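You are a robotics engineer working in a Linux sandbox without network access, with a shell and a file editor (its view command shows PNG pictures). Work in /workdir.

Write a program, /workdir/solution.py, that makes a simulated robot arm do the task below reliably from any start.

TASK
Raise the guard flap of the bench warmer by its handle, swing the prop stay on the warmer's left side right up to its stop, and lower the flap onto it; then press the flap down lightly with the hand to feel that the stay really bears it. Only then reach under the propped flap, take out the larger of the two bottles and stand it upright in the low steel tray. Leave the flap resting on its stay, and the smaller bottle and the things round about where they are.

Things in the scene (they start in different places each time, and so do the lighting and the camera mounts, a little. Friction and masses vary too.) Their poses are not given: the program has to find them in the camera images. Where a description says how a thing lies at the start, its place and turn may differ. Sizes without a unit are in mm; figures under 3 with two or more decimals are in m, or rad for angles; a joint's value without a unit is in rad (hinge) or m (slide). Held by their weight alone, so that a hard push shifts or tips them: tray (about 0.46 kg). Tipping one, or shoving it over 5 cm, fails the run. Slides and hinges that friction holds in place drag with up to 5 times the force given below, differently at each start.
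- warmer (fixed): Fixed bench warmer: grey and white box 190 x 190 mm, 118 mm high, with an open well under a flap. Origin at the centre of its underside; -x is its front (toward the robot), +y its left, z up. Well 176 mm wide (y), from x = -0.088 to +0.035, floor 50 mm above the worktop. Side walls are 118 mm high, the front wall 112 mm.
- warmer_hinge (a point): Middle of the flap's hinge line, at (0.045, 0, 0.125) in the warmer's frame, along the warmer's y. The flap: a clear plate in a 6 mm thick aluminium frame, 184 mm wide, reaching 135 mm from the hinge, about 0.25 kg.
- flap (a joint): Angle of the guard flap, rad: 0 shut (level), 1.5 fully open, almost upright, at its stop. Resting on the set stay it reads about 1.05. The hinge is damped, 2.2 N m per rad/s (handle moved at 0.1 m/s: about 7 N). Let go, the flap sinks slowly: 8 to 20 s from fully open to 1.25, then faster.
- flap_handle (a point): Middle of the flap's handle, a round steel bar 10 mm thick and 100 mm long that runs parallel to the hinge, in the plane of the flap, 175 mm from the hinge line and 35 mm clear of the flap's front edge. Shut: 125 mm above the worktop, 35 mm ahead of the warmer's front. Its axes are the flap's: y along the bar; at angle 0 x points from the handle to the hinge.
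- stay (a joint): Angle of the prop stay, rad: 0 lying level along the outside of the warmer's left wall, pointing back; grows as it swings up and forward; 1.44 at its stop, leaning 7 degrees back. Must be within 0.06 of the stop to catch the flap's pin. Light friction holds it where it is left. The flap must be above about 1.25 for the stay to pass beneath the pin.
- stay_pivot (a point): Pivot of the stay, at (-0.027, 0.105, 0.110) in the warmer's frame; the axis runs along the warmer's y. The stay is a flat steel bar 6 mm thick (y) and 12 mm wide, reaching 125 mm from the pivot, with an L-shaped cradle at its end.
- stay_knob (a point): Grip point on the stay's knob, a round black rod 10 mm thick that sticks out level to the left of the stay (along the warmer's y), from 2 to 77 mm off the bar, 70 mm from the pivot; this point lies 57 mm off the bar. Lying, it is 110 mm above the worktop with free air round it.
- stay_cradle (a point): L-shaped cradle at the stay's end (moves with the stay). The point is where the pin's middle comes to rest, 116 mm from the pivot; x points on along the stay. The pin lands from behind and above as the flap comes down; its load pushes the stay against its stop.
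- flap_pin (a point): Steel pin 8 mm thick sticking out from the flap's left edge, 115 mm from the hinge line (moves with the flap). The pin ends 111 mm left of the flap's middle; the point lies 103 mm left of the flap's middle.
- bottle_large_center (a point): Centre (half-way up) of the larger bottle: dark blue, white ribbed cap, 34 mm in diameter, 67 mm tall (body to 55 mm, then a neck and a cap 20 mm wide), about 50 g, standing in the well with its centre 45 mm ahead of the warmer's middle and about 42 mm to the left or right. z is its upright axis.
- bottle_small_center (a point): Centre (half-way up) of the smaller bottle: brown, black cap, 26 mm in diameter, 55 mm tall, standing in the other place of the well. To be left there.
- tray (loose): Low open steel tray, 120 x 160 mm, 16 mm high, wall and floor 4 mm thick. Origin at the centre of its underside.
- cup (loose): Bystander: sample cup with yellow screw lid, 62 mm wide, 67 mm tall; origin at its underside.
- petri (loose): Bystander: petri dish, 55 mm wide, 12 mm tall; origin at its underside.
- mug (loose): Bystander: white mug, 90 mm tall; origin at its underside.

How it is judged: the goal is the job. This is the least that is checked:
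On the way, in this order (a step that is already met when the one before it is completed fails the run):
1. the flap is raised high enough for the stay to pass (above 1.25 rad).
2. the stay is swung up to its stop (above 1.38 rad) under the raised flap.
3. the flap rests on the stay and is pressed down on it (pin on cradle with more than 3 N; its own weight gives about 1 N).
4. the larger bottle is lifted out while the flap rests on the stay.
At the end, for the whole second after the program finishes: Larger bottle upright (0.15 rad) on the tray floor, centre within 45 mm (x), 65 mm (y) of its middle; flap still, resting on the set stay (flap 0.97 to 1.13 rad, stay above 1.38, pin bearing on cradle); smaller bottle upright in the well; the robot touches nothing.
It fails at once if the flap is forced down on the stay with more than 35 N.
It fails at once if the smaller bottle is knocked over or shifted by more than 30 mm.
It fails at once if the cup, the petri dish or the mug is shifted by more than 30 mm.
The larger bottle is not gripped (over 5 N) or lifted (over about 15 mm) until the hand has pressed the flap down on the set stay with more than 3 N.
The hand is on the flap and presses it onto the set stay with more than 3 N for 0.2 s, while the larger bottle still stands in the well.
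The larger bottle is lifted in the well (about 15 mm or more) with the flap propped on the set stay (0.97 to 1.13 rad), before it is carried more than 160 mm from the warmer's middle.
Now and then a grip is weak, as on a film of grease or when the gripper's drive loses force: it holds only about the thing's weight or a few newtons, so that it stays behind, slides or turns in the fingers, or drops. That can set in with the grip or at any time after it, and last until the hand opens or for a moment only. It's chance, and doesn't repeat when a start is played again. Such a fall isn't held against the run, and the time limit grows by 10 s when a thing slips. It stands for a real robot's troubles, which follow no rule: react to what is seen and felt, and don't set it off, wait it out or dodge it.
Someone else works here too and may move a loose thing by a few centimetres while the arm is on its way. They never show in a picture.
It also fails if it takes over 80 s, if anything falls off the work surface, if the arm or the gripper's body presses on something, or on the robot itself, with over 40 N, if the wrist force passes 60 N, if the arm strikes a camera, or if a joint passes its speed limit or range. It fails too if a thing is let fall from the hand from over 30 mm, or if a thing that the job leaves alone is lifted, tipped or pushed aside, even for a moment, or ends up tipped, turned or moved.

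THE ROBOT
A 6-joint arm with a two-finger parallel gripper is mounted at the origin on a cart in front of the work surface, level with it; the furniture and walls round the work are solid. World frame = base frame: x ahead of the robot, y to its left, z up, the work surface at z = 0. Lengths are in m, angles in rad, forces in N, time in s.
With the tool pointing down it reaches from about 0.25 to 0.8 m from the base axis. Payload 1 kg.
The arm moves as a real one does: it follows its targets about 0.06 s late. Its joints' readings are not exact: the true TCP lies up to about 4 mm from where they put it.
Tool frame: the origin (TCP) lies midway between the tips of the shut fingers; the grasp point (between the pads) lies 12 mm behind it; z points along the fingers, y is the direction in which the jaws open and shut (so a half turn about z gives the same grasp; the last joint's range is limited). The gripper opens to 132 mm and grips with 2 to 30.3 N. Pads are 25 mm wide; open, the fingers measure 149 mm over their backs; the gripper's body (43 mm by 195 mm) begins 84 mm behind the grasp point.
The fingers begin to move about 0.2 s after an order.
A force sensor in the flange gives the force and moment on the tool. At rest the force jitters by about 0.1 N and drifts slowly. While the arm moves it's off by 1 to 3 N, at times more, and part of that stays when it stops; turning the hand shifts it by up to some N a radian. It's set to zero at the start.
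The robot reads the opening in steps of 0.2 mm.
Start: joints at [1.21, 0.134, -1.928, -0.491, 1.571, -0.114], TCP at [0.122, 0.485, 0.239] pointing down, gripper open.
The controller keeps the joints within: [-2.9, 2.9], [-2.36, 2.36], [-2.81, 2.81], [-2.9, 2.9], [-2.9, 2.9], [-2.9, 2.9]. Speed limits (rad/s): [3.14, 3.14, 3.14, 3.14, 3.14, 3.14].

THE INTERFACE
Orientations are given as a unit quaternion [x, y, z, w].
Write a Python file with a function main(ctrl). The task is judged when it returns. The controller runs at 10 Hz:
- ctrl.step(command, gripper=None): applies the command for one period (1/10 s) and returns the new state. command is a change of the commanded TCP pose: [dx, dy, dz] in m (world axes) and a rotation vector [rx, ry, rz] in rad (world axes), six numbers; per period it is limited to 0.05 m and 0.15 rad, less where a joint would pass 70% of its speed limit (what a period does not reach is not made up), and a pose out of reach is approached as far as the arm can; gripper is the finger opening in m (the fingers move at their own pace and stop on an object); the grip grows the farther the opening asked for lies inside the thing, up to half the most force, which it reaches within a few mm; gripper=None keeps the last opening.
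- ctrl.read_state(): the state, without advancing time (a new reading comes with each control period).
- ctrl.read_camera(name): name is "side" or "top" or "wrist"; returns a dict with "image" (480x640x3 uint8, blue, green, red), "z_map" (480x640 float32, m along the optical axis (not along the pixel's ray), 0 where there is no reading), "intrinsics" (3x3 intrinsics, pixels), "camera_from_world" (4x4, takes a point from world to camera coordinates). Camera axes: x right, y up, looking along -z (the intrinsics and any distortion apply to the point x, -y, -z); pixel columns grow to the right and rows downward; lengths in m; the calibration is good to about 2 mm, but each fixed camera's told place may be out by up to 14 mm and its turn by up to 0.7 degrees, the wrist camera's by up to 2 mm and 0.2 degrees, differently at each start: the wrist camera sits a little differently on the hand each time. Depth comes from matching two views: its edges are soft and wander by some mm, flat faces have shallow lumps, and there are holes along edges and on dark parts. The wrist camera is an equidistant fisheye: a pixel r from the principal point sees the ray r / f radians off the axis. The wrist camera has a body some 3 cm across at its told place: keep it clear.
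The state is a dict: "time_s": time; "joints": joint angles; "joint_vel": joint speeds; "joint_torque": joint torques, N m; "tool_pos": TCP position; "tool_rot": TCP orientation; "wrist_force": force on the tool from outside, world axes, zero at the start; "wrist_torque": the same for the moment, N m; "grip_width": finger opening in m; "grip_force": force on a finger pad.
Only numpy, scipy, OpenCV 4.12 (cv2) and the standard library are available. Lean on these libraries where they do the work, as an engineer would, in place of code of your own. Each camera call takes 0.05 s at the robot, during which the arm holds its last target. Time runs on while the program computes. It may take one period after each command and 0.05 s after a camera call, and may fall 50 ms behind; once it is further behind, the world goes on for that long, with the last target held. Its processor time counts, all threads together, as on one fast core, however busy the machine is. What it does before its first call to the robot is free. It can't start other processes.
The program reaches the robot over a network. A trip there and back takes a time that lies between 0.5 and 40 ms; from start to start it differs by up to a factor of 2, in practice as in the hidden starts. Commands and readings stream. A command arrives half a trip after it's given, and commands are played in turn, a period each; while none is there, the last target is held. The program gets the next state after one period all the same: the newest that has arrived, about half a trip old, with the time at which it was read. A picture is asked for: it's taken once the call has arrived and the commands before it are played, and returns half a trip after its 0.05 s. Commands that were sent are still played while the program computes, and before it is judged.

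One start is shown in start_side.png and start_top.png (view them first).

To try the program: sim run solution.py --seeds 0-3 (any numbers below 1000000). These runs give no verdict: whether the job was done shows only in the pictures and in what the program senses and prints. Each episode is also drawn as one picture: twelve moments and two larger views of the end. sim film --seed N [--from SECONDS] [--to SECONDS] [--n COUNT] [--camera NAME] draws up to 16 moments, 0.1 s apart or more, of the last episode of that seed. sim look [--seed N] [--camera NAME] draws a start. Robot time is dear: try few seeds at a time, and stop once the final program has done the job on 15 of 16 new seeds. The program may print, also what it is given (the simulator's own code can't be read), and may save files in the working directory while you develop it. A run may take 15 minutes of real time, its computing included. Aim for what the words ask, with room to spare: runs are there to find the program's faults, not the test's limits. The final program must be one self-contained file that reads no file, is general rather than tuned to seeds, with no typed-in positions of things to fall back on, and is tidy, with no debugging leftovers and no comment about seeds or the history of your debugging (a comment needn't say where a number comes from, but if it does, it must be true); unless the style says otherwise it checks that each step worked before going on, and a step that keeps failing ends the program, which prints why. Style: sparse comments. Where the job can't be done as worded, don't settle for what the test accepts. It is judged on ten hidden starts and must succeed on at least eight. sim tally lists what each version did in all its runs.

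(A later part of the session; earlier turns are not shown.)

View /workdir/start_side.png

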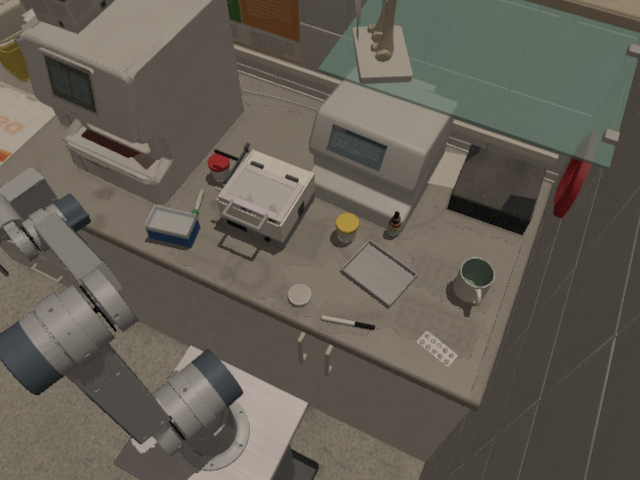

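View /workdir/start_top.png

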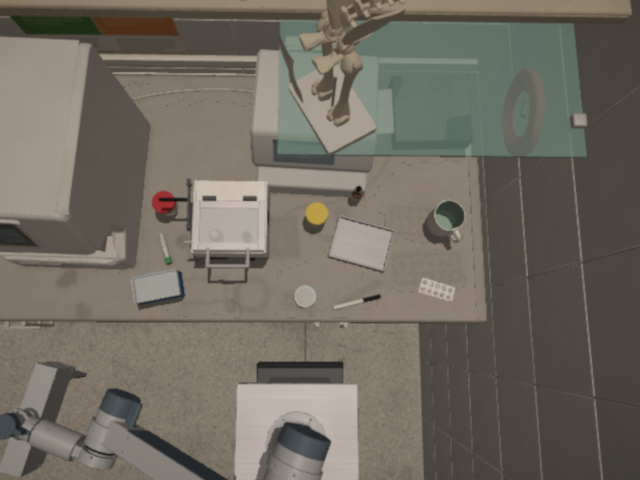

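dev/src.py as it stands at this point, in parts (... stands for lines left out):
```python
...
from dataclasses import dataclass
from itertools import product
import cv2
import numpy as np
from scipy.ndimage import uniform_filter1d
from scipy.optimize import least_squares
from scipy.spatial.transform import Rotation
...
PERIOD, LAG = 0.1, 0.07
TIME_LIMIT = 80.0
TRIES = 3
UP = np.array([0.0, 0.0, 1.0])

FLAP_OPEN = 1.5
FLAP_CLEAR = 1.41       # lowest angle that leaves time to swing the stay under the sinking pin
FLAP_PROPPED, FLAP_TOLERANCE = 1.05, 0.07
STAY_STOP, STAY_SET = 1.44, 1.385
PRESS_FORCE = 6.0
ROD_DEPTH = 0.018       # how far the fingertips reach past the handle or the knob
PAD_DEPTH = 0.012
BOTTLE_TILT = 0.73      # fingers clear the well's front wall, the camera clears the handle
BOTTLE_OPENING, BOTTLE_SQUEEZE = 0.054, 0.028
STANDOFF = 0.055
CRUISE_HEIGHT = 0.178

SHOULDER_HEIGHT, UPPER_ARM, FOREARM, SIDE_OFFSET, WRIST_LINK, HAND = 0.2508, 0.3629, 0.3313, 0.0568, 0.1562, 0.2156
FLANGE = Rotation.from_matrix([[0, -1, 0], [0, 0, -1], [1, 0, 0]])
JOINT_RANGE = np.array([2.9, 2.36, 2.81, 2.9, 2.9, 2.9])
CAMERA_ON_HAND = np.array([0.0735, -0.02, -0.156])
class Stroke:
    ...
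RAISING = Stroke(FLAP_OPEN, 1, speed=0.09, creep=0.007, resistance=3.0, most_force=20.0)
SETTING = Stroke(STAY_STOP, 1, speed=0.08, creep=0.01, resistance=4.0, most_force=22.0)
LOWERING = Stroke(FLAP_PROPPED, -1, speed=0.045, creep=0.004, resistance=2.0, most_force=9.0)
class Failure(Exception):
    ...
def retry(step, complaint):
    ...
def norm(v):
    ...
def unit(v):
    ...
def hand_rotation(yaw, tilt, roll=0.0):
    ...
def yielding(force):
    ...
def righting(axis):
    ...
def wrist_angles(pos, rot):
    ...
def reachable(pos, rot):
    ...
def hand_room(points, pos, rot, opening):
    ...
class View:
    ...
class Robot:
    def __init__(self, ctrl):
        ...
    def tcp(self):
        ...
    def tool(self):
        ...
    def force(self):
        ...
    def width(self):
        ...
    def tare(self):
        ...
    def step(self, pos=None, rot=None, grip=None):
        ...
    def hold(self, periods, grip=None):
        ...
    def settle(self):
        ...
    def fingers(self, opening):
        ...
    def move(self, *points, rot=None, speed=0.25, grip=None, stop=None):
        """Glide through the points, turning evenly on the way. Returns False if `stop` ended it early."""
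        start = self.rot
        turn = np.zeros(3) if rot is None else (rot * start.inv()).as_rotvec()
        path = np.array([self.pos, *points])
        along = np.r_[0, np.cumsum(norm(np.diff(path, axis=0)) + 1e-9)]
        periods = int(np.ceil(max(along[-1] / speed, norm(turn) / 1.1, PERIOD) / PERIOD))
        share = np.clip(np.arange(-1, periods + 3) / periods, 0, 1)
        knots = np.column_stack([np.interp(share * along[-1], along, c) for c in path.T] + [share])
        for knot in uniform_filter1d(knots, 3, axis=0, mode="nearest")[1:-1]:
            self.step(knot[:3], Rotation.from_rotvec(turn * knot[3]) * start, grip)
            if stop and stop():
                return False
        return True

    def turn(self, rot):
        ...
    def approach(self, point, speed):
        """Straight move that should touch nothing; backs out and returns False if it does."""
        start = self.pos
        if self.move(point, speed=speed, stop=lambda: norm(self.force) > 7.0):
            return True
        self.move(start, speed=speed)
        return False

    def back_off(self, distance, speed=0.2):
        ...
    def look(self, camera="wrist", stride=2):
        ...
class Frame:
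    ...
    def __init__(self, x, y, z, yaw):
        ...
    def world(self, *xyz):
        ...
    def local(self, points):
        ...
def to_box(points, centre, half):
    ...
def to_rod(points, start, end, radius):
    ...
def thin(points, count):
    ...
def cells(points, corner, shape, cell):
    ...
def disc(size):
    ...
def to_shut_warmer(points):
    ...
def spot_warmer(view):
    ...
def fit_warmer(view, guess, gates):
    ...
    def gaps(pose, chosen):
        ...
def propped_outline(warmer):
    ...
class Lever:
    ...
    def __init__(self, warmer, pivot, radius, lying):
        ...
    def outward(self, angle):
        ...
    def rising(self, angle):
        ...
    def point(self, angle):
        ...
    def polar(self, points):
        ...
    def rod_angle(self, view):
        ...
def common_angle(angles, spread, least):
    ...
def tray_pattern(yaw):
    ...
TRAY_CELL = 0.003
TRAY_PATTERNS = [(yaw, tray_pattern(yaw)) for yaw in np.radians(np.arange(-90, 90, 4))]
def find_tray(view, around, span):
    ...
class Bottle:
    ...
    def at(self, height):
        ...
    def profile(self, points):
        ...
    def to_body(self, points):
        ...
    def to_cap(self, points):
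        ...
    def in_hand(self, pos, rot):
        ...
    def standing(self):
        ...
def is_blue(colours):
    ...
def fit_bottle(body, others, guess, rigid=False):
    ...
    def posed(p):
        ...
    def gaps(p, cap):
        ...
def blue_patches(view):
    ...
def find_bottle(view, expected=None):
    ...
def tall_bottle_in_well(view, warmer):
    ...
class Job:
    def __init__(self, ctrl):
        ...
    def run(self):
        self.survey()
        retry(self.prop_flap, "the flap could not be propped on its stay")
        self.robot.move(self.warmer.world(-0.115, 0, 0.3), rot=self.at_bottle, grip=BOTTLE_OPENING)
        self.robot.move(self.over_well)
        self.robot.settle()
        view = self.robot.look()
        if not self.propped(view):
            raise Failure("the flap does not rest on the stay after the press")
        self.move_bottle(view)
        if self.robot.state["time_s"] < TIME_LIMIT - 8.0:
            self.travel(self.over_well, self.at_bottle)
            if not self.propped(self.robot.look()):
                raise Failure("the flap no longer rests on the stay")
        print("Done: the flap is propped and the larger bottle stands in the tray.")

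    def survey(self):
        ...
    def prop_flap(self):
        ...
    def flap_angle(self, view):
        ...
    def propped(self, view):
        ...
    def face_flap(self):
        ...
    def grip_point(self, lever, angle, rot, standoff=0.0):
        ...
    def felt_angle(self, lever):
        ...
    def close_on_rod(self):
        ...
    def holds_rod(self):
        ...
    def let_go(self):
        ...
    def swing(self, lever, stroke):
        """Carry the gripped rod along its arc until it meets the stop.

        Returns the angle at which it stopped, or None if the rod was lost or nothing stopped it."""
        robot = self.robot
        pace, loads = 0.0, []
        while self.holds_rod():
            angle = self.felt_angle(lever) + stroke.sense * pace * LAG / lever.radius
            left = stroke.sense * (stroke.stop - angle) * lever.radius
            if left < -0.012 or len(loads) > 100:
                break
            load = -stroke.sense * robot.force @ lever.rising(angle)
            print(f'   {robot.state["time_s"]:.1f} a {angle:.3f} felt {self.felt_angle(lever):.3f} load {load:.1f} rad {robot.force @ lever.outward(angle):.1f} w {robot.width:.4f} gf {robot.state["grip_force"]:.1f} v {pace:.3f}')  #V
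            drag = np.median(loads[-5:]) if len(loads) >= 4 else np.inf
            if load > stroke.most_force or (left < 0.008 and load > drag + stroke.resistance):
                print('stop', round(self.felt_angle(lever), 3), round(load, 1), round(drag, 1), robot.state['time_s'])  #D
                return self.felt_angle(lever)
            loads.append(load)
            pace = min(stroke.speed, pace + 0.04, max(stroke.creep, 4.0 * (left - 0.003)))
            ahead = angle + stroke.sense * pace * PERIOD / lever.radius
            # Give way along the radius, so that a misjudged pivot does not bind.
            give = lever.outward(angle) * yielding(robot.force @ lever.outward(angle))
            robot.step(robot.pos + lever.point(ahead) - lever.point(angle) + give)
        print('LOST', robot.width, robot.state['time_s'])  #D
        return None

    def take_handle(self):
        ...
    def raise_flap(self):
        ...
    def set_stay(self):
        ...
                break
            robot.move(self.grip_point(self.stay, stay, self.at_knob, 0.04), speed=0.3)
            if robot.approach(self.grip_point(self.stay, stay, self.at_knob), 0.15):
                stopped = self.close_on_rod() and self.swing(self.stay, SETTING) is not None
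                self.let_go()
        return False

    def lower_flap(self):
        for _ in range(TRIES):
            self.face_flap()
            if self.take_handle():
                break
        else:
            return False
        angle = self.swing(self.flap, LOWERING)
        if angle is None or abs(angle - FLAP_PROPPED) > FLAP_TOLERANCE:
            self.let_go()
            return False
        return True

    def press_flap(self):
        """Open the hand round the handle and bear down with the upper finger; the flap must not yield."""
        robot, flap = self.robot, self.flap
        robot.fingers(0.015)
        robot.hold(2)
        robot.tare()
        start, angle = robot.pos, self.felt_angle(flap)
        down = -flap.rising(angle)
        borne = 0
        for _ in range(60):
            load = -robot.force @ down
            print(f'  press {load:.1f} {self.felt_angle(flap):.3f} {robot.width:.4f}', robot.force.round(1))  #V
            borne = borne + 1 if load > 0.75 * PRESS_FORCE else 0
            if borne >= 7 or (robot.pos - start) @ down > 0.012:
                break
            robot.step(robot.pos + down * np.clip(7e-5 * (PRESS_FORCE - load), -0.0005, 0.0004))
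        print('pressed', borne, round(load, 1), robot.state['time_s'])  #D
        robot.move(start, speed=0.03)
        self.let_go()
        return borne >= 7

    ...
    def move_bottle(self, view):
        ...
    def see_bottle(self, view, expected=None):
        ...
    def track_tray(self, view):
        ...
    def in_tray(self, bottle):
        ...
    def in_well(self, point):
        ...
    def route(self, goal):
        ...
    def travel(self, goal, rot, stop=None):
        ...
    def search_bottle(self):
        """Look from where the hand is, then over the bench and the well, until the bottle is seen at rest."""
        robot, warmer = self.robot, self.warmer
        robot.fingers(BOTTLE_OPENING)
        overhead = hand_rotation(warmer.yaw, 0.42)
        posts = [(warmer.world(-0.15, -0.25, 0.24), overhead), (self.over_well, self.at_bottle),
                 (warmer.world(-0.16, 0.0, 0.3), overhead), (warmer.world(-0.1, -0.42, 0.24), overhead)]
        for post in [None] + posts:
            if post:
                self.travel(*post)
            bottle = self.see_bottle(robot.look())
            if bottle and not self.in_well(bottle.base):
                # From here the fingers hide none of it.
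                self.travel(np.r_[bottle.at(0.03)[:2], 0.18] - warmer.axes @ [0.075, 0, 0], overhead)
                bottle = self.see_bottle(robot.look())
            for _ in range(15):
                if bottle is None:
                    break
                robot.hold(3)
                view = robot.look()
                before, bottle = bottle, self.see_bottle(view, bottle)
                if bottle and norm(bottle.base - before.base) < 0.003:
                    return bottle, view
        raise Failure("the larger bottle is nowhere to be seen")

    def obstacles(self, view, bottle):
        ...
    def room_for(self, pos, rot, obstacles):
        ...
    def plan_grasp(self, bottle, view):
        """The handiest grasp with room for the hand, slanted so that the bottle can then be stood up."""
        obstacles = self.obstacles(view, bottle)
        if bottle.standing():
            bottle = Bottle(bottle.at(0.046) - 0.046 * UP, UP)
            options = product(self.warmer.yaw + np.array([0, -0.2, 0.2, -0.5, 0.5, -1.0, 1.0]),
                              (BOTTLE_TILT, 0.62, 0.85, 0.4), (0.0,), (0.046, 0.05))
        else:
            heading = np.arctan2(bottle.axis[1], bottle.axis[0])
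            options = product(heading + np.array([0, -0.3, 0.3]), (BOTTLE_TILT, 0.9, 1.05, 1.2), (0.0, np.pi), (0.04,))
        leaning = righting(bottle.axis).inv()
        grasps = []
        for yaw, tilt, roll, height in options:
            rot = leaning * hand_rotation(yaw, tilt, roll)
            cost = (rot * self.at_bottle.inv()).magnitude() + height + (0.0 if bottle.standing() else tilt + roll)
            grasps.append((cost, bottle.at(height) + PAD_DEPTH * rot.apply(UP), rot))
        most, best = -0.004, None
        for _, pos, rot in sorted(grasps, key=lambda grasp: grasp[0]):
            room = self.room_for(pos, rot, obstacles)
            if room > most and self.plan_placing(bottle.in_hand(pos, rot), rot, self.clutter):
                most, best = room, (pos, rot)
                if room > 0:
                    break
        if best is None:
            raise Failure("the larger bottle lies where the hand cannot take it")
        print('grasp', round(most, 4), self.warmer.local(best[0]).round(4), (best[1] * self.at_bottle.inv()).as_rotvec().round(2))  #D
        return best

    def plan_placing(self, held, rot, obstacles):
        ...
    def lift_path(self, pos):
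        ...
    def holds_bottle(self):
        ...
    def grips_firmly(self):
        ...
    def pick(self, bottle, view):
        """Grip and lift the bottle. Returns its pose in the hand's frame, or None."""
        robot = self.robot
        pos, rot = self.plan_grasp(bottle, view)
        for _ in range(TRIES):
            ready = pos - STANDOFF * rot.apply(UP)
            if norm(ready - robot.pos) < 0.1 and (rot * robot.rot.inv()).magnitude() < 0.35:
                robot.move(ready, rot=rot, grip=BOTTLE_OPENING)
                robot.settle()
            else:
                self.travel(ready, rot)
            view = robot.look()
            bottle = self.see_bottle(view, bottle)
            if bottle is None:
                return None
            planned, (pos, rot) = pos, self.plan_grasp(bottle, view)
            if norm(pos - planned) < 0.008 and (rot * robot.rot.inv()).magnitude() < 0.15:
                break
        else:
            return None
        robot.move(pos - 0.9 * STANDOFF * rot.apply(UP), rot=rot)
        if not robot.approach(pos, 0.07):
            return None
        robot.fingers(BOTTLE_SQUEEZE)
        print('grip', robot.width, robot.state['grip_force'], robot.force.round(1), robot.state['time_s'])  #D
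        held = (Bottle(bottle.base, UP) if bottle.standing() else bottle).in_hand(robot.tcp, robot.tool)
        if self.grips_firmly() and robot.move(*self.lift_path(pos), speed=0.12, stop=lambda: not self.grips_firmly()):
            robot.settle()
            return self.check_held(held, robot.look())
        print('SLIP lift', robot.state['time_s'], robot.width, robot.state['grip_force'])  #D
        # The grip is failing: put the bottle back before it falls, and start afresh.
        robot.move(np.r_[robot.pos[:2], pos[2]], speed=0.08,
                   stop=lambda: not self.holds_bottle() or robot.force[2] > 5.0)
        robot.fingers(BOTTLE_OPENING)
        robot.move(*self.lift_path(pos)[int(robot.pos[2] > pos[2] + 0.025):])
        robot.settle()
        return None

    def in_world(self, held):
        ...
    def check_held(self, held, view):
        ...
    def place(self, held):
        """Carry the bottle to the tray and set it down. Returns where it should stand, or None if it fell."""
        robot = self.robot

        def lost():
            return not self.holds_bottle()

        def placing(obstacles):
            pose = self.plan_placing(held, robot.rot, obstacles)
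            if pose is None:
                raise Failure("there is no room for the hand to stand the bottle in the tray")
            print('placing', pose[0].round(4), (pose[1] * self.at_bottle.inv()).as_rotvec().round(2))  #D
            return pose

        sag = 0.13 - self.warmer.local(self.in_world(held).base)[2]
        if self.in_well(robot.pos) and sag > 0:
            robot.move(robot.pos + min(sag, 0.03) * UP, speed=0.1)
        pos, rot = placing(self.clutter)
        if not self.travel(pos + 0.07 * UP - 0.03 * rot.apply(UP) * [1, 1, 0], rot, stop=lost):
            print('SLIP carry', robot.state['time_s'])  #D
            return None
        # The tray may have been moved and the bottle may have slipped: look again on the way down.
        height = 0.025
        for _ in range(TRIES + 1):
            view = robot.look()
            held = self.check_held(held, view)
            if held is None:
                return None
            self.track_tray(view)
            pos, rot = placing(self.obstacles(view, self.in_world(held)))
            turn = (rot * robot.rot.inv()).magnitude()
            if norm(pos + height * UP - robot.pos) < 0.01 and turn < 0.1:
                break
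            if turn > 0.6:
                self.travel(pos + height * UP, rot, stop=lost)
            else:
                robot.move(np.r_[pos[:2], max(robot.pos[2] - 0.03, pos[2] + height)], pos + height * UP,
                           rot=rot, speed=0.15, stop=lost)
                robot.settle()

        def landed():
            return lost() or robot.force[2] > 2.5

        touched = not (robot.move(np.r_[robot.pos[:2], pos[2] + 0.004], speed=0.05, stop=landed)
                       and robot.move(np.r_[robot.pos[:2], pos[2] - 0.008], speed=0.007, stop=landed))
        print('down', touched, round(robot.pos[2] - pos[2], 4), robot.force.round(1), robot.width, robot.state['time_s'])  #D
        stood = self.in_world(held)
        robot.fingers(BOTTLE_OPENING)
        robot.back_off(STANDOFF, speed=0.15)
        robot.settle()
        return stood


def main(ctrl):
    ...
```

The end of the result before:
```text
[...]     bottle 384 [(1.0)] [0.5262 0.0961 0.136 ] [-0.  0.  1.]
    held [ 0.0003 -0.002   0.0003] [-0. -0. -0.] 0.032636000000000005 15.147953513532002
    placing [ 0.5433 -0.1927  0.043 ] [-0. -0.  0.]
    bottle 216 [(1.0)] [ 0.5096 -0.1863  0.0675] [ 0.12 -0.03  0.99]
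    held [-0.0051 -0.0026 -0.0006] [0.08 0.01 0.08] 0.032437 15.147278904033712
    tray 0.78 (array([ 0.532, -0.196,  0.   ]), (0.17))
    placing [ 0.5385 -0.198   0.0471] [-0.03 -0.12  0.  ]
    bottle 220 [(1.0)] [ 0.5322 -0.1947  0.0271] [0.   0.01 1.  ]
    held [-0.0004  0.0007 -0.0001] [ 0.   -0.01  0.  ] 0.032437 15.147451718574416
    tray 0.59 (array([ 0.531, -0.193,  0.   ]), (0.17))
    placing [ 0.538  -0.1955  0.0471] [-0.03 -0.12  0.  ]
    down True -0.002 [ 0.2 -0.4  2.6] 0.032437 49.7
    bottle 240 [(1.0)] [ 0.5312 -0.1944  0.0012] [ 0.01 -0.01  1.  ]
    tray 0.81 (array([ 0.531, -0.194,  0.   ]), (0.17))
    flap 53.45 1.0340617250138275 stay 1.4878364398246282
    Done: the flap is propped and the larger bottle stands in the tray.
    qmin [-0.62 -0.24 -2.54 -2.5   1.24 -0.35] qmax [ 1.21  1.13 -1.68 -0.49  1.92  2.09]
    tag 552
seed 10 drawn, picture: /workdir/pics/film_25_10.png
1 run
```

```bash
cd /workdir; python3 - <<'E'
s=open('dev/src.py').read()
def rep(a,b,n=1):
    global s
    assert s.count(a)==n,(a,s.count(a)); s=s.replace(a,b)
rep("PAD_DEPTH = 0.012\n","")
rep('''            bottle = Bottle(bottle.at(0.046) - 0.046 * UP, UP)
''','''            bottle, depth, rise = Bottle(bottle.at(0.046) - 0.046 * UP, UP), 0.015, 0.0
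''')
rep("(0.046, 0.05))","(0.046, 0.048))")
rep('''            heading = np.arctan2(bottle.axis[1], bottle.axis[0])
''','''            heading, depth, rise = np.arctan2(bottle.axis[1], bottle.axis[0]), 0.011, 0.005
''')
rep("(0.0, np.pi), (0.04,))","(0.0, np.pi), (0.036,))")
rep('''            cost = (rot * self.at_bottle.inv()).magnitude() + height + (0.0 if bottle.standing() else tilt + roll)
            grasps.append((cost, bottle.at(height) + PAD_DEPTH * rot.apply(UP), rot))
''','''            cost = 0.6 * (rot * self.robot.rot.inv()).magnitude() + abs(tilt - BOTTLE_TILT) + 0.2 * roll + height
            grasps.append((cost, bottle.at(height) + depth * rot.apply(UP) + rise * UP, rot))
''')
a=s.index("    def lower_flap(");b=s.index("    def press_flap(")
s=s[:a]+'''    def lower_flap(self):
        """Lower the flap until it is felt to land; the hand stays on the handle if it does."""
        for _ in range(TRIES):
            self.face_flap()
            if not self.take_handle():
                continue
            angle = self.swing(self.flap, LOWERING)
            if angle is not None and abs(angle - FLAP_PROPPED) < FLAP_TOLERANCE:
                return True
            slipped = not self.holds_rod()
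            self.let_go()
            if not slipped:
                break
        return False

'''+s[b:]
rep("""        print('LOST', robot.width, robot.state['time_s'])  #D
""","""        self.report("no stop was felt" if self.holds_rod() else "the rod slipped from the fingers")
""")
rep("""        print('pressed', borne, round(load, 1), robot.state['time_s'])  #D
""","""        self.report(f"pressed the flap with {load:.1f} N at {self.felt_angle(flap):.2f} rad")
""")
rep("""        print('SLIP lift', robot.state['time_s'], robot.width, robot.state['grip_force'])  #D
        # The grip is failing: put the bottle back before it falls, and start afresh.
""","""        self.report("the grip on the bottle is failing; putting it back")
""")
rep("""            print('SLIP carry', robot.state['time_s'])  #D
""","")
rep("""        robot.fingers(BOTTLE_OPENING)
        overhead""","""        self.report("looking for the larger bottle")
        robot.fingers(BOTTLE_OPENING)
        overhead""")
rep('''        print("Done: the flap is propped and the larger bottle stands in the tray.")
''','''        self.report("done: the flap is propped and the larger bottle stands in the tray")

    def report(self, message):
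        print(f"{self.robot.state['time_s']:.1f} s: {message}")
''')
rep("""                return True
            if flap < FLAP_CLEAR:
                break""","""                self.report(f"the stay is set at {stay:.2f} rad, the flap is at {flap:.2f} rad")
                return True
            if flap < FLAP_CLEAR:
                break""")
rep("        touched = not (robot.move(np.r_[robot.pos[:2], pos[2] + 0.004], speed=0.05, stop=landed)\n                       and robot.move(np.r_[robot.pos[:2], pos[2] - 0.008], speed=0.007, stop=landed))\n",
"        if robot.move(np.r_[robot.pos[:2], pos[2] + 0.004], speed=0.05, stop=landed):\n            robot.move(np.r_[robot.pos[:2], pos[2] - 0.008], speed=0.007, stop=landed)\n")
rep("print('down', touched,","print('down',")
rep("        print('grasp', round(most","        print('grasp',round(most")
open('dev/src.py','w').write(s)
E
grep -v '#[DV]$' dev/src.py > solution.py; awk 'length>120' solution.py; sed -n '/^class Job/,$p' solution.py
```

```text
class Job:
    def __init__(self, ctrl):
        self.robot = Robot(ctrl)
        self.stay_set = False

    def run(self):
        self.survey()
        retry(self.prop_flap, "the flap could not be propped on its stay")
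        self.robot.move(self.warmer.world(-0.115, 0, 0.3), rot=self.at_bottle, grip=BOTTLE_OPENING)
        self.robot.move(self.over_well)
        self.robot.settle()
        view = self.robot.look()
        if not self.propped(view):
            raise Failure("the flap does not rest on the stay after the press")
        self.move_bottle(view)
        if self.robot.state["time_s"] < TIME_LIMIT - 8.0:
            self.travel(self.over_well, self.at_bottle)
            if not self.propped(self.robot.look()):
                raise Failure("the flap no longer rests on the stay")
        self.report("done: the flap is propped and the larger bottle stands in the tray")

    def report(self, message):
        print(f"{self.robot.state['time_s']:.1f} s: {message}")

    def survey(self):
        robot = self.robot
        rough = retry(lambda: spot_warmer(robot.look("top", stride=1)), "the warmer is not to be seen from above")
        robot.move(rough.world(-0.22, 0.1, 0.26), rough.world(-0.14, -0.2, 0.25),
                   rot=hand_rotation(rough.yaw, 0.5), speed=0.3)
        robot.settle()
        view = robot.look()
        rough = fit_warmer(view, rough, (0.035, 0.012, 0.005)) or rough
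        self.tray = (find_tray(view, robot.tcp, 0.36)
                     or retry(lambda: find_tray(robot.look(stride=1), robot.tcp, 0.36), "the tray is not to be seen"))
        self.clutter = thin(view.points[(view.points[:, 2] > 0.025) & (rough.local(view.points)[:, 1] < -0.11)], 3000)
        robot.move(rough.world(-0.13, -0.07, 0.21), rot=hand_rotation(rough.yaw, 0.5, np.pi / 2), grip=0.026)
        robot.settle()
        self.warmer = warmer = retry(lambda: fit_warmer(robot.look(), rough, (0.012, 0.005, 0.004)),
                                     "the warmer's shape does not fit the wrist picture")
        self.clutter = np.vstack([self.clutter, propped_outline(warmer)])
        self.flap = Lever(warmer, (0.045, 0, 0.125), 0.175, -1)
        self.stay = Lever(warmer, (-0.027, 0.162, 0.110), 0.07, 1)
        self.at_handle = hand_rotation(warmer.yaw, 0.5, np.pi / 2)
        # Leaning a little to the right keeps the wrist off what stands left of the warmer.
        self.at_knob = hand_rotation(warmer.yaw, 0.78, np.pi / 2) * Rotation.from_euler("y", -0.12)
        self.at_bottle = hand_rotation(warmer.yaw, BOTTLE_TILT)
        self.over_well = warmer.world(-0.105, 0, 0.2)
        self.open_space = warmer.world(-0.07, -0.3, 0.23)

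    # ------------------------------------------------------------ flap and stay

    def prop_flap(self):
        if self.raise_flap() and self.set_stay() and self.lower_flap() and self.press_flap():
            return True
        self.face_flap()
        return False

    def flap_angle(self, view):
        angle = self.flap.rod_angle(view)
        if angle is None:
            angles, radius, y = self.flap.polar(view.points + 0.0015 * unit(view.points - view.eye))
            on_plate = (np.abs(y) < 0.085) & (radius > 0.05) & (radius < 0.13) & (angles > -0.04)
            angle = common_angle(angles[on_plate], 0.04, 100)
        return angle

    def propped(self, view):
        angle = self.flap_angle(view)
        return angle is not None and abs(angle - FLAP_PROPPED) < FLAP_TOLERANCE

    def face_flap(self):
        robot = self.robot
        y = self.warmer.local(robot.pos)[1]
        robot.move(self.warmer.world(-0.085, y, 0.31), self.warmer.world(-0.085, 0, 0.33), rot=self.at_handle)
        robot.settle()

    def grip_point(self, lever, angle, rot, standoff=0.0):
        return lever.point(angle) + (ROD_DEPTH - standoff) * rot.apply(UP)

    def felt_angle(self, lever):
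        """Angle of the lever whose rod lies between the pads."""
        return lever.polar(self.robot.tcp - ROD_DEPTH * self.robot.tool.apply(UP))[0]

    def close_on_rod(self):
        """Shut the fingers in small steps, giving way to the one that touches first."""
        robot = self.robot
        jaws = robot.rot.apply([0, 1, 0])
        for opening in (0.017, 0.017, 0.015, 0.013, 0.0115, 0.01, 0.004, 0.004, 0.004):
            robot.step(robot.pos + yielding(robot.force @ jaws) * jaws, grip=opening)
        return self.holds_rod()

    def holds_rod(self):
        return 0.007 < self.robot.width < 0.02

    def let_go(self):
        self.robot.hold(3, 0.032)
        self.robot.back_off(0.045)

    def swing(self, lever, stroke):
        """Carry the gripped rod along its arc until it meets the stop.

        Returns the angle at which it stopped, or None if the rod was lost or nothing stopped it."""
        robot = self.robot
        pace, loads = 0.0, []
        while self.holds_rod():
            angle = self.felt_angle(lever) + stroke.sense * pace * LAG / lever.radius
            left = stroke.sense * (stroke.stop - angle) * lever.radius
            if left < -0.012 or len(loads) > 100:
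                break
            load = -stroke.sense * robot.force @ lever.rising(angle)
            drag = np.median(loads[-5:]) if len(loads) >= 4 else np.inf
            if load > stroke.most_force or (left < 0.008 and load > drag + stroke.resistance):
                return self.felt_angle(lever)
            loads.append(load)
            pace = min(stroke.speed, pace + 0.04, max(stroke.creep, 4.0 * (left - 0.003)))
            ahead = angle + stroke.sense * pace * PERIOD / lever.radius
            # Give way along the radius, so that a misjudged pivot does not bind.
            give = lever.outward(angle) * yielding(robot.force @ lever.outward(angle))
            robot.step(robot.pos + lever.point(ahead) - lever.point(angle) + give)
        self.report("no stop was felt" if self.holds_rod() else "the rod slipped from the fingers")
        return None

    def take_handle(self):
        """Grip the handle wherever the flap is, allowing for its sinking."""
        robot = self.robot
        first = robot.look()
        before = self.flap_angle(first)
        if before is None:
            return False
        robot.move(self.grip_point(self.flap, before, self.at_handle, 0.045), rot=self.at_handle,
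                   grip=0.026 + 0.03 * np.clip(before, 0, 1))
        robot.settle()
        second = robot.look()
        angle = self.flap_angle(second)
        if angle is None:
            return False
        sinking = np.clip((before - angle) / (second.time - first.time), 0, 0.2)
        # A flap that has sunk onto the stay is taken a little high, so that the grip lifts it off.
        lowest = FLAP_PROPPED + 0.03 if self.stay_set and angle > FLAP_PROPPED - FLAP_TOLERANCE else 0.0
        angle = max(angle - 1.2 * sinking, lowest)
        robot.move(self.grip_point(self.flap, angle, self.at_handle, 0.04))
        if not robot.approach(self.grip_point(self.flap, angle, self.at_handle), 0.15):
            return False
        if not self.close_on_rod():
            self.let_go()
            return False
        return True

    def raise_flap(self):
        if not self.take_handle():
            return False
        angle = self.swing(self.flap, RAISING)
        self.let_go()
        return angle is not None and angle > FLAP_OPEN - 0.06

    def set_stay(self):
        robot = self.robot
        robot.move(self.warmer.world(-0.015, 0.16, 0.31), self.grip_point(self.stay, 0.0, self.at_knob, 0.1),
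                   rot=self.at_knob, speed=0.35)
        stopped = False
        for _ in range(TRIES + 1):
            robot.settle()
            view = robot.look()
            flap, stay = self.flap_angle(view), self.stay.rod_angle(view)
            if flap is None or stay is None:
                continue
            self.stay_set = stay > STAY_SET
            if self.stay_set and (stopped or flap < FLAP_CLEAR):
                self.report(f"the stay is set at {stay:.2f} rad, the flap is at {flap:.2f} rad")
                return True
            if flap < FLAP_CLEAR:
                break
            robot.move(self.grip_point(self.stay, stay, self.at_knob, 0.04), speed=0.3)
            if robot.approach(self.grip_point(self.stay, stay, self.at_knob), 0.15):
                stopped = self.close_on_rod() and self.swing(self.stay, SETTING) is not None
                self.let_go()
        return False

    def lower_flap(self):
        """Lower the flap until it is felt to land; the hand stays on the handle if it does."""
        for _ in range(TRIES):
            self.face_flap()
            if not self.take_handle():
                continue
            angle = self.swing(self.flap, LOWERING)
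            if angle is not None and abs(angle - FLAP_PROPPED) < FLAP_TOLERANCE:
                return True
            slipped = not self.holds_rod()
            self.let_go()
            if not slipped:
                break
        return False

    def press_flap(self):
        """Open the hand round the handle and bear down with the upper finger; the flap must not yield."""
        robot, flap = self.robot, self.flap
        robot.fingers(0.015)
        robot.hold(2)
        robot.tare()
        start, angle = robot.pos, self.felt_angle(flap)
        down = -flap.rising(angle)
        borne = 0
        for _ in range(60):
            load = -robot.force @ down
            borne = borne + 1 if load > 0.75 * PRESS_FORCE else 0
            if borne >= 7 or (robot.pos - start) @ down > 0.012:
                break
            robot.step(robot.pos + down * np.clip(7e-5 * (PRESS_FORCE - load), -0.0005, 0.0004))
        self.report(f"pressed the flap with {load:.1f} N at {self.felt_angle(flap):.2f} rad")
        robot.move(start, speed=0.03)
        self.let_go()
        return borne >= 7

    # ------------------------------------------------------------ bottle

    def move_bottle(self, view):
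        bottle = self.see_bottle(view)
        for _ in range(TRIES + 1):
            if bottle is None:
                bottle, view = self.search_bottle()
                self.track_tray(view)
            if self.in_tray(bottle):
                return
            held = self.pick(bottle, view)
            bottle = held and self.place(held)
            if bottle:
                view = self.robot.look()
                bottle = find_bottle(view, bottle)
                self.track_tray(view)
                if bottle and self.in_tray(bottle):
                    return
            bottle = None
        raise Failure("the larger bottle could not be stood in the tray")

    def see_bottle(self, view, expected=None):
        return tall_bottle_in_well(view, self.warmer) or find_bottle(view, expected)

    def track_tray(self, view):
        found = find_tray(view, self.tray.origin, 0.2)
        if found:
            self.tray = Frame(*found.origin[:2], self.tray.origin[2], found.yaw)

    def in_tray(self, bottle):
        return bottle.standing() and bool(np.all(np.abs(self.tray.local(bottle.base)) < [0.042, 0.062, 0.007]))

    def in_well(self, point):
        return bool(np.all(np.abs(self.warmer.local(point)[:2]) < 0.095))

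    def route(self, goal):
        """Waypoints that pass over the clutter and in front of the propped flap."""
        start, end = self.warmer.local(self.robot.pos), self.warmer.local(goal)
        path = [(start[0], start[1], max(start[2], CRUISE_HEIGHT))]
        for y in sorted((-0.2, 0.2), key=lambda y: abs(y - start[1])):
            if min(start[1], end[1]) < y < max(start[1], end[1]):
                path.append((np.clip(min(start[0], end[0]), -0.08, -0.045), y, CRUISE_HEIGHT))
        path.append((end[0], end[1], max(end[2], CRUISE_HEIGHT)))
        return [self.warmer.world(*p) for p in path] + [goal]

    def travel(self, goal, rot, stop=None):
        """Large turns are made in the open, beside the warmer."""
        robot = self.robot
        if (rot * robot.rot.inv()).magnitude() > 0.5:
            if not robot.move(*self.route(self.open_space), stop=stop):
                return False
            robot.turn(rot)
        arrived = robot.move(*self.route(goal), rot=rot, stop=stop)
        robot.settle()
        return arrived

    def search_bottle(self):
        """Look from where the hand is, then over the bench and the well, until the bottle is seen at rest."""
        robot, warmer = self.robot, self.warmer
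        self.report("looking for the larger bottle")
        robot.fingers(BOTTLE_OPENING)
        overhead = hand_rotation(warmer.yaw, 0.42)
        posts = [(warmer.world(-0.15, -0.25, 0.24), overhead), (self.over_well, self.at_bottle),
                 (warmer.world(-0.16, 0.0, 0.3), overhead), (warmer.world(-0.1, -0.42, 0.24), overhead)]
        for post in [None] + posts:
            if post:
                self.travel(*post)
            bottle = self.see_bottle(robot.look())
            if bottle and not self.in_well(bottle.base):
                # From here the fingers hide none of it.
                self.travel(np.r_[bottle.at(0.03)[:2], 0.18] - warmer.axes @ [0.075, 0, 0], overhead)
                bottle = self.see_bottle(robot.look())
            for _ in range(15):
                if bottle is None:
                    break
                robot.hold(3)
                view = robot.look()
                before, bottle = bottle, self.see_bottle(view, bottle)
                if bottle and norm(bottle.base - before.base) < 0.003:
                    return bottle, view
        raise Failure("the larger bottle is nowhere to be seen")

    def obstacles(self, view, bottle):
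        points = view.points[norm(view.points - bottle.at(0.035)) < 0.3]
        return np.vstack([self.clutter, thin(points[to_rod(points, bottle.base, bottle.at(0.06), 0.024) > 0], 6000)])

    def room_for(self, pos, rot, obstacles):
        """Least room for the hand at a pose, on the way in along the fingers, and above both."""
        ready = pos - STANDOFF * rot.apply(UP)
        stations = [pos, ready, *self.lift_path(pos), self.open_space]
        if not all(reachable(station, rot) for station in stations):
            return -np.inf
        for low in (ready, stations[3]):
            stations += [np.r_[low[:2], z] for z in np.arange(CRUISE_HEIGHT, low[2], -0.04)]
        return min(hand_room(obstacles, station, rot, BOTTLE_OPENING) for station in stations)

    def plan_grasp(self, bottle, view):
        """The handiest grasp with room for the hand, slanted so that the bottle can then be stood up."""
        obstacles = self.obstacles(view, bottle)
        if bottle.standing():
            bottle, depth, rise = Bottle(bottle.at(0.046) - 0.046 * UP, UP), 0.015, 0.0
            options = product(self.warmer.yaw + np.array([0, -0.2, 0.2, -0.5, 0.5, -1.0, 1.0]),
                              (BOTTLE_TILT, 0.62, 0.85, 0.4), (0.0,), (0.046, 0.048))
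        else:
            heading, depth, rise = np.arctan2(bottle.axis[1], bottle.axis[0]), 0.011, 0.005
            options = product(heading + np.array([0, -0.3, 0.3]), (BOTTLE_TILT, 0.9, 1.05, 1.2), (0.0, np.pi), (0.036,))
        leaning = righting(bottle.axis).inv()
        grasps = []
        for yaw, tilt, roll, height in options:
            rot = leaning * hand_rotation(yaw, tilt, roll)
            cost = 0.6 * (rot * self.robot.rot.inv()).magnitude() + abs(tilt - BOTTLE_TILT) + 0.2 * roll + height
            grasps.append((cost, bottle.at(height) + depth * rot.apply(UP) + rise * UP, rot))
        most, best = -0.004, None
        for _, pos, rot in sorted(grasps, key=lambda grasp: grasp[0]):
            room = self.room_for(pos, rot, obstacles)
            if room > most and self.plan_placing(bottle.in_hand(pos, rot), rot, self.clutter):
                most, best = room, (pos, rot)
                if room > 0:
                    break
        if best is None:
            raise Failure("the larger bottle lies where the hand cannot take it")
        return best

    def plan_placing(self, held, rot, obstacles):
        """The handiest pose that stands the held bottle near the middle of the tray's floor, or None."""
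        upright = righting(rot.apply(held.axis)) * rot
        turns = Rotation.from_euler("z", np.radians(np.arange(-180, 180, 15))[:, None]) * upright
        order = np.argsort((turns * self.at_bottle.inv()).magnitude())
        spots = [self.tray.world(x, y, 0) for x, y in ((0, 0), (0, -0.025), (0, 0.025))]
        most, best = -0.008, None
        for index, spot in product(order, spots):
            rot = turns[int(index)]
            pos = spot - rot.apply(held.base)
            room = self.room_for(pos, rot, obstacles)
            if room > most:
                most, best = room, (pos, rot)
                if room > 0.005:
                    break
        return best

    def lift_path(self, pos):
        """Straight up; in the well first back from under the handle."""
        x, y, z = self.warmer.local(pos)
        x = min(x, -0.042) if self.in_well(pos) else x
        return [self.warmer.world(x, y, z + rise) for rise in (0.025, 0.088)]

    def holds_bottle(self):
        return self.robot.width > BOTTLE_SQUEEZE + 0.002

    def grips_firmly(self):
        return self.holds_bottle() and self.robot.state["grip_force"] > 8.0

    def pick(self, bottle, view):
        """Grip and lift the bottle. Returns its pose in the hand's frame, or None."""
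        robot = self.robot
        pos, rot = self.plan_grasp(bottle, view)
        for _ in range(TRIES):
            ready = pos - STANDOFF * rot.apply(UP)
            if norm(ready - robot.pos) < 0.1 and (rot * robot.rot.inv()).magnitude() < 0.35:
                robot.move(ready, rot=rot, grip=BOTTLE_OPENING)
                robot.settle()
            else:
                self.travel(ready, rot)
            view = robot.look()
            bottle = self.see_bottle(view, bottle)
            if bottle is None:
                return None
            planned, (pos, rot) = pos, self.plan_grasp(bottle, view)
            if norm(pos - planned) < 0.008 and (rot * robot.rot.inv()).magnitude() < 0.15:
                break
        else:
            return None
        robot.move(pos - 0.9 * STANDOFF * rot.apply(UP), rot=rot)
        if not robot.approach(pos, 0.07):
            return None
        robot.fingers(BOTTLE_SQUEEZE)
        held = (Bottle(bottle.base, UP) if bottle.standing() else bottle).in_hand(robot.tcp, robot.tool)
        if self.grips_firmly() and robot.move(*self.lift_path(pos), speed=0.12, stop=lambda: not self.grips_firmly()):
            robot.settle()
            return self.check_held(held, robot.look())
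        self.report("the grip on the bottle is failing; putting it back")
        robot.move(np.r_[robot.pos[:2], pos[2]], speed=0.08,
                   stop=lambda: not self.holds_bottle() or robot.force[2] > 5.0)
        robot.fingers(BOTTLE_OPENING)
        robot.move(*self.lift_path(pos)[int(robot.pos[2] > pos[2] + 0.025):])
        robot.settle()
        return None

    def in_world(self, held):
        return Bottle(self.robot.tcp + self.robot.tool.apply(held.base), self.robot.tool.apply(held.axis))

    def check_held(self, held, view):
        """The bottle's pose in the hand, updated if it is seen to have slid or turned; None if it is gone."""
        if not self.holds_bottle():
            return None
        seen = find_bottle(view, self.in_world(held))
        if seen is None:
            return held
        seen = seen.in_hand(self.robot.tcp, self.robot.tool)
        moved = norm(seen.at(0.055) - held.at(0.055)) > 0.004 or seen.axis @ held.axis < np.cos(0.15)
        return seen if moved else held

    def place(self, held):
        """Carry the bottle to the tray and set it down. Returns where it should stand, or None if it fell."""
        robot = self.robot

        def lost():
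            return not self.holds_bottle()

        def placing(obstacles):
            pose = self.plan_placing(held, robot.rot, obstacles)
            if pose is None:
                raise Failure("there is no room for the hand to stand the bottle in the tray")
            return pose

        sag = 0.13 - self.warmer.local(self.in_world(held).base)[2]
        if self.in_well(robot.pos) and sag > 0:
            robot.move(robot.pos + min(sag, 0.03) * UP, speed=0.1)
        pos, rot = placing(self.clutter)
        if not self.travel(pos + 0.07 * UP - 0.03 * rot.apply(UP) * [1, 1, 0], rot, stop=lost):
            return None
        # The tray may have been moved and the bottle may have slipped: look again on the way down.
        height = 0.025
        for _ in range(TRIES + 1):
            view = robot.look()
            held = self.check_held(held, view)
            if held is None:
                return None
            self.track_tray(view)
            pos, rot = placing(self.obstacles(view, self.in_world(held)))
            turn = (rot * robot.rot.inv()).magnitude()
            if norm(pos + height * UP - robot.pos) < 0.01 and turn < 0.1:
                break
            if turn > 0.6:
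                self.travel(pos + height * UP, rot, stop=lost)
            else:
                robot.move(np.r_[pos[:2], max(robot.pos[2] - 0.03, pos[2] + height)], pos + height * UP,
                           rot=rot, speed=0.15, stop=lost)
                robot.settle()

        def landed():
            return lost() or robot.force[2] > 2.5

        if robot.move(np.r_[robot.pos[:2], pos[2] + 0.004], speed=0.05, stop=landed):
            robot.move(np.r_[robot.pos[:2], pos[2] - 0.008], speed=0.007, stop=landed)
        stood = self.in_world(held)
        robot.fingers(BOTTLE_OPENING)
        robot.back_off(STANDOFF, speed=0.15)
        robot.settle()
        return stood


def main(ctrl):
    try:
        Job(ctrl).run()
    except Failure as failure:
        print("Stopped:", failure)
```

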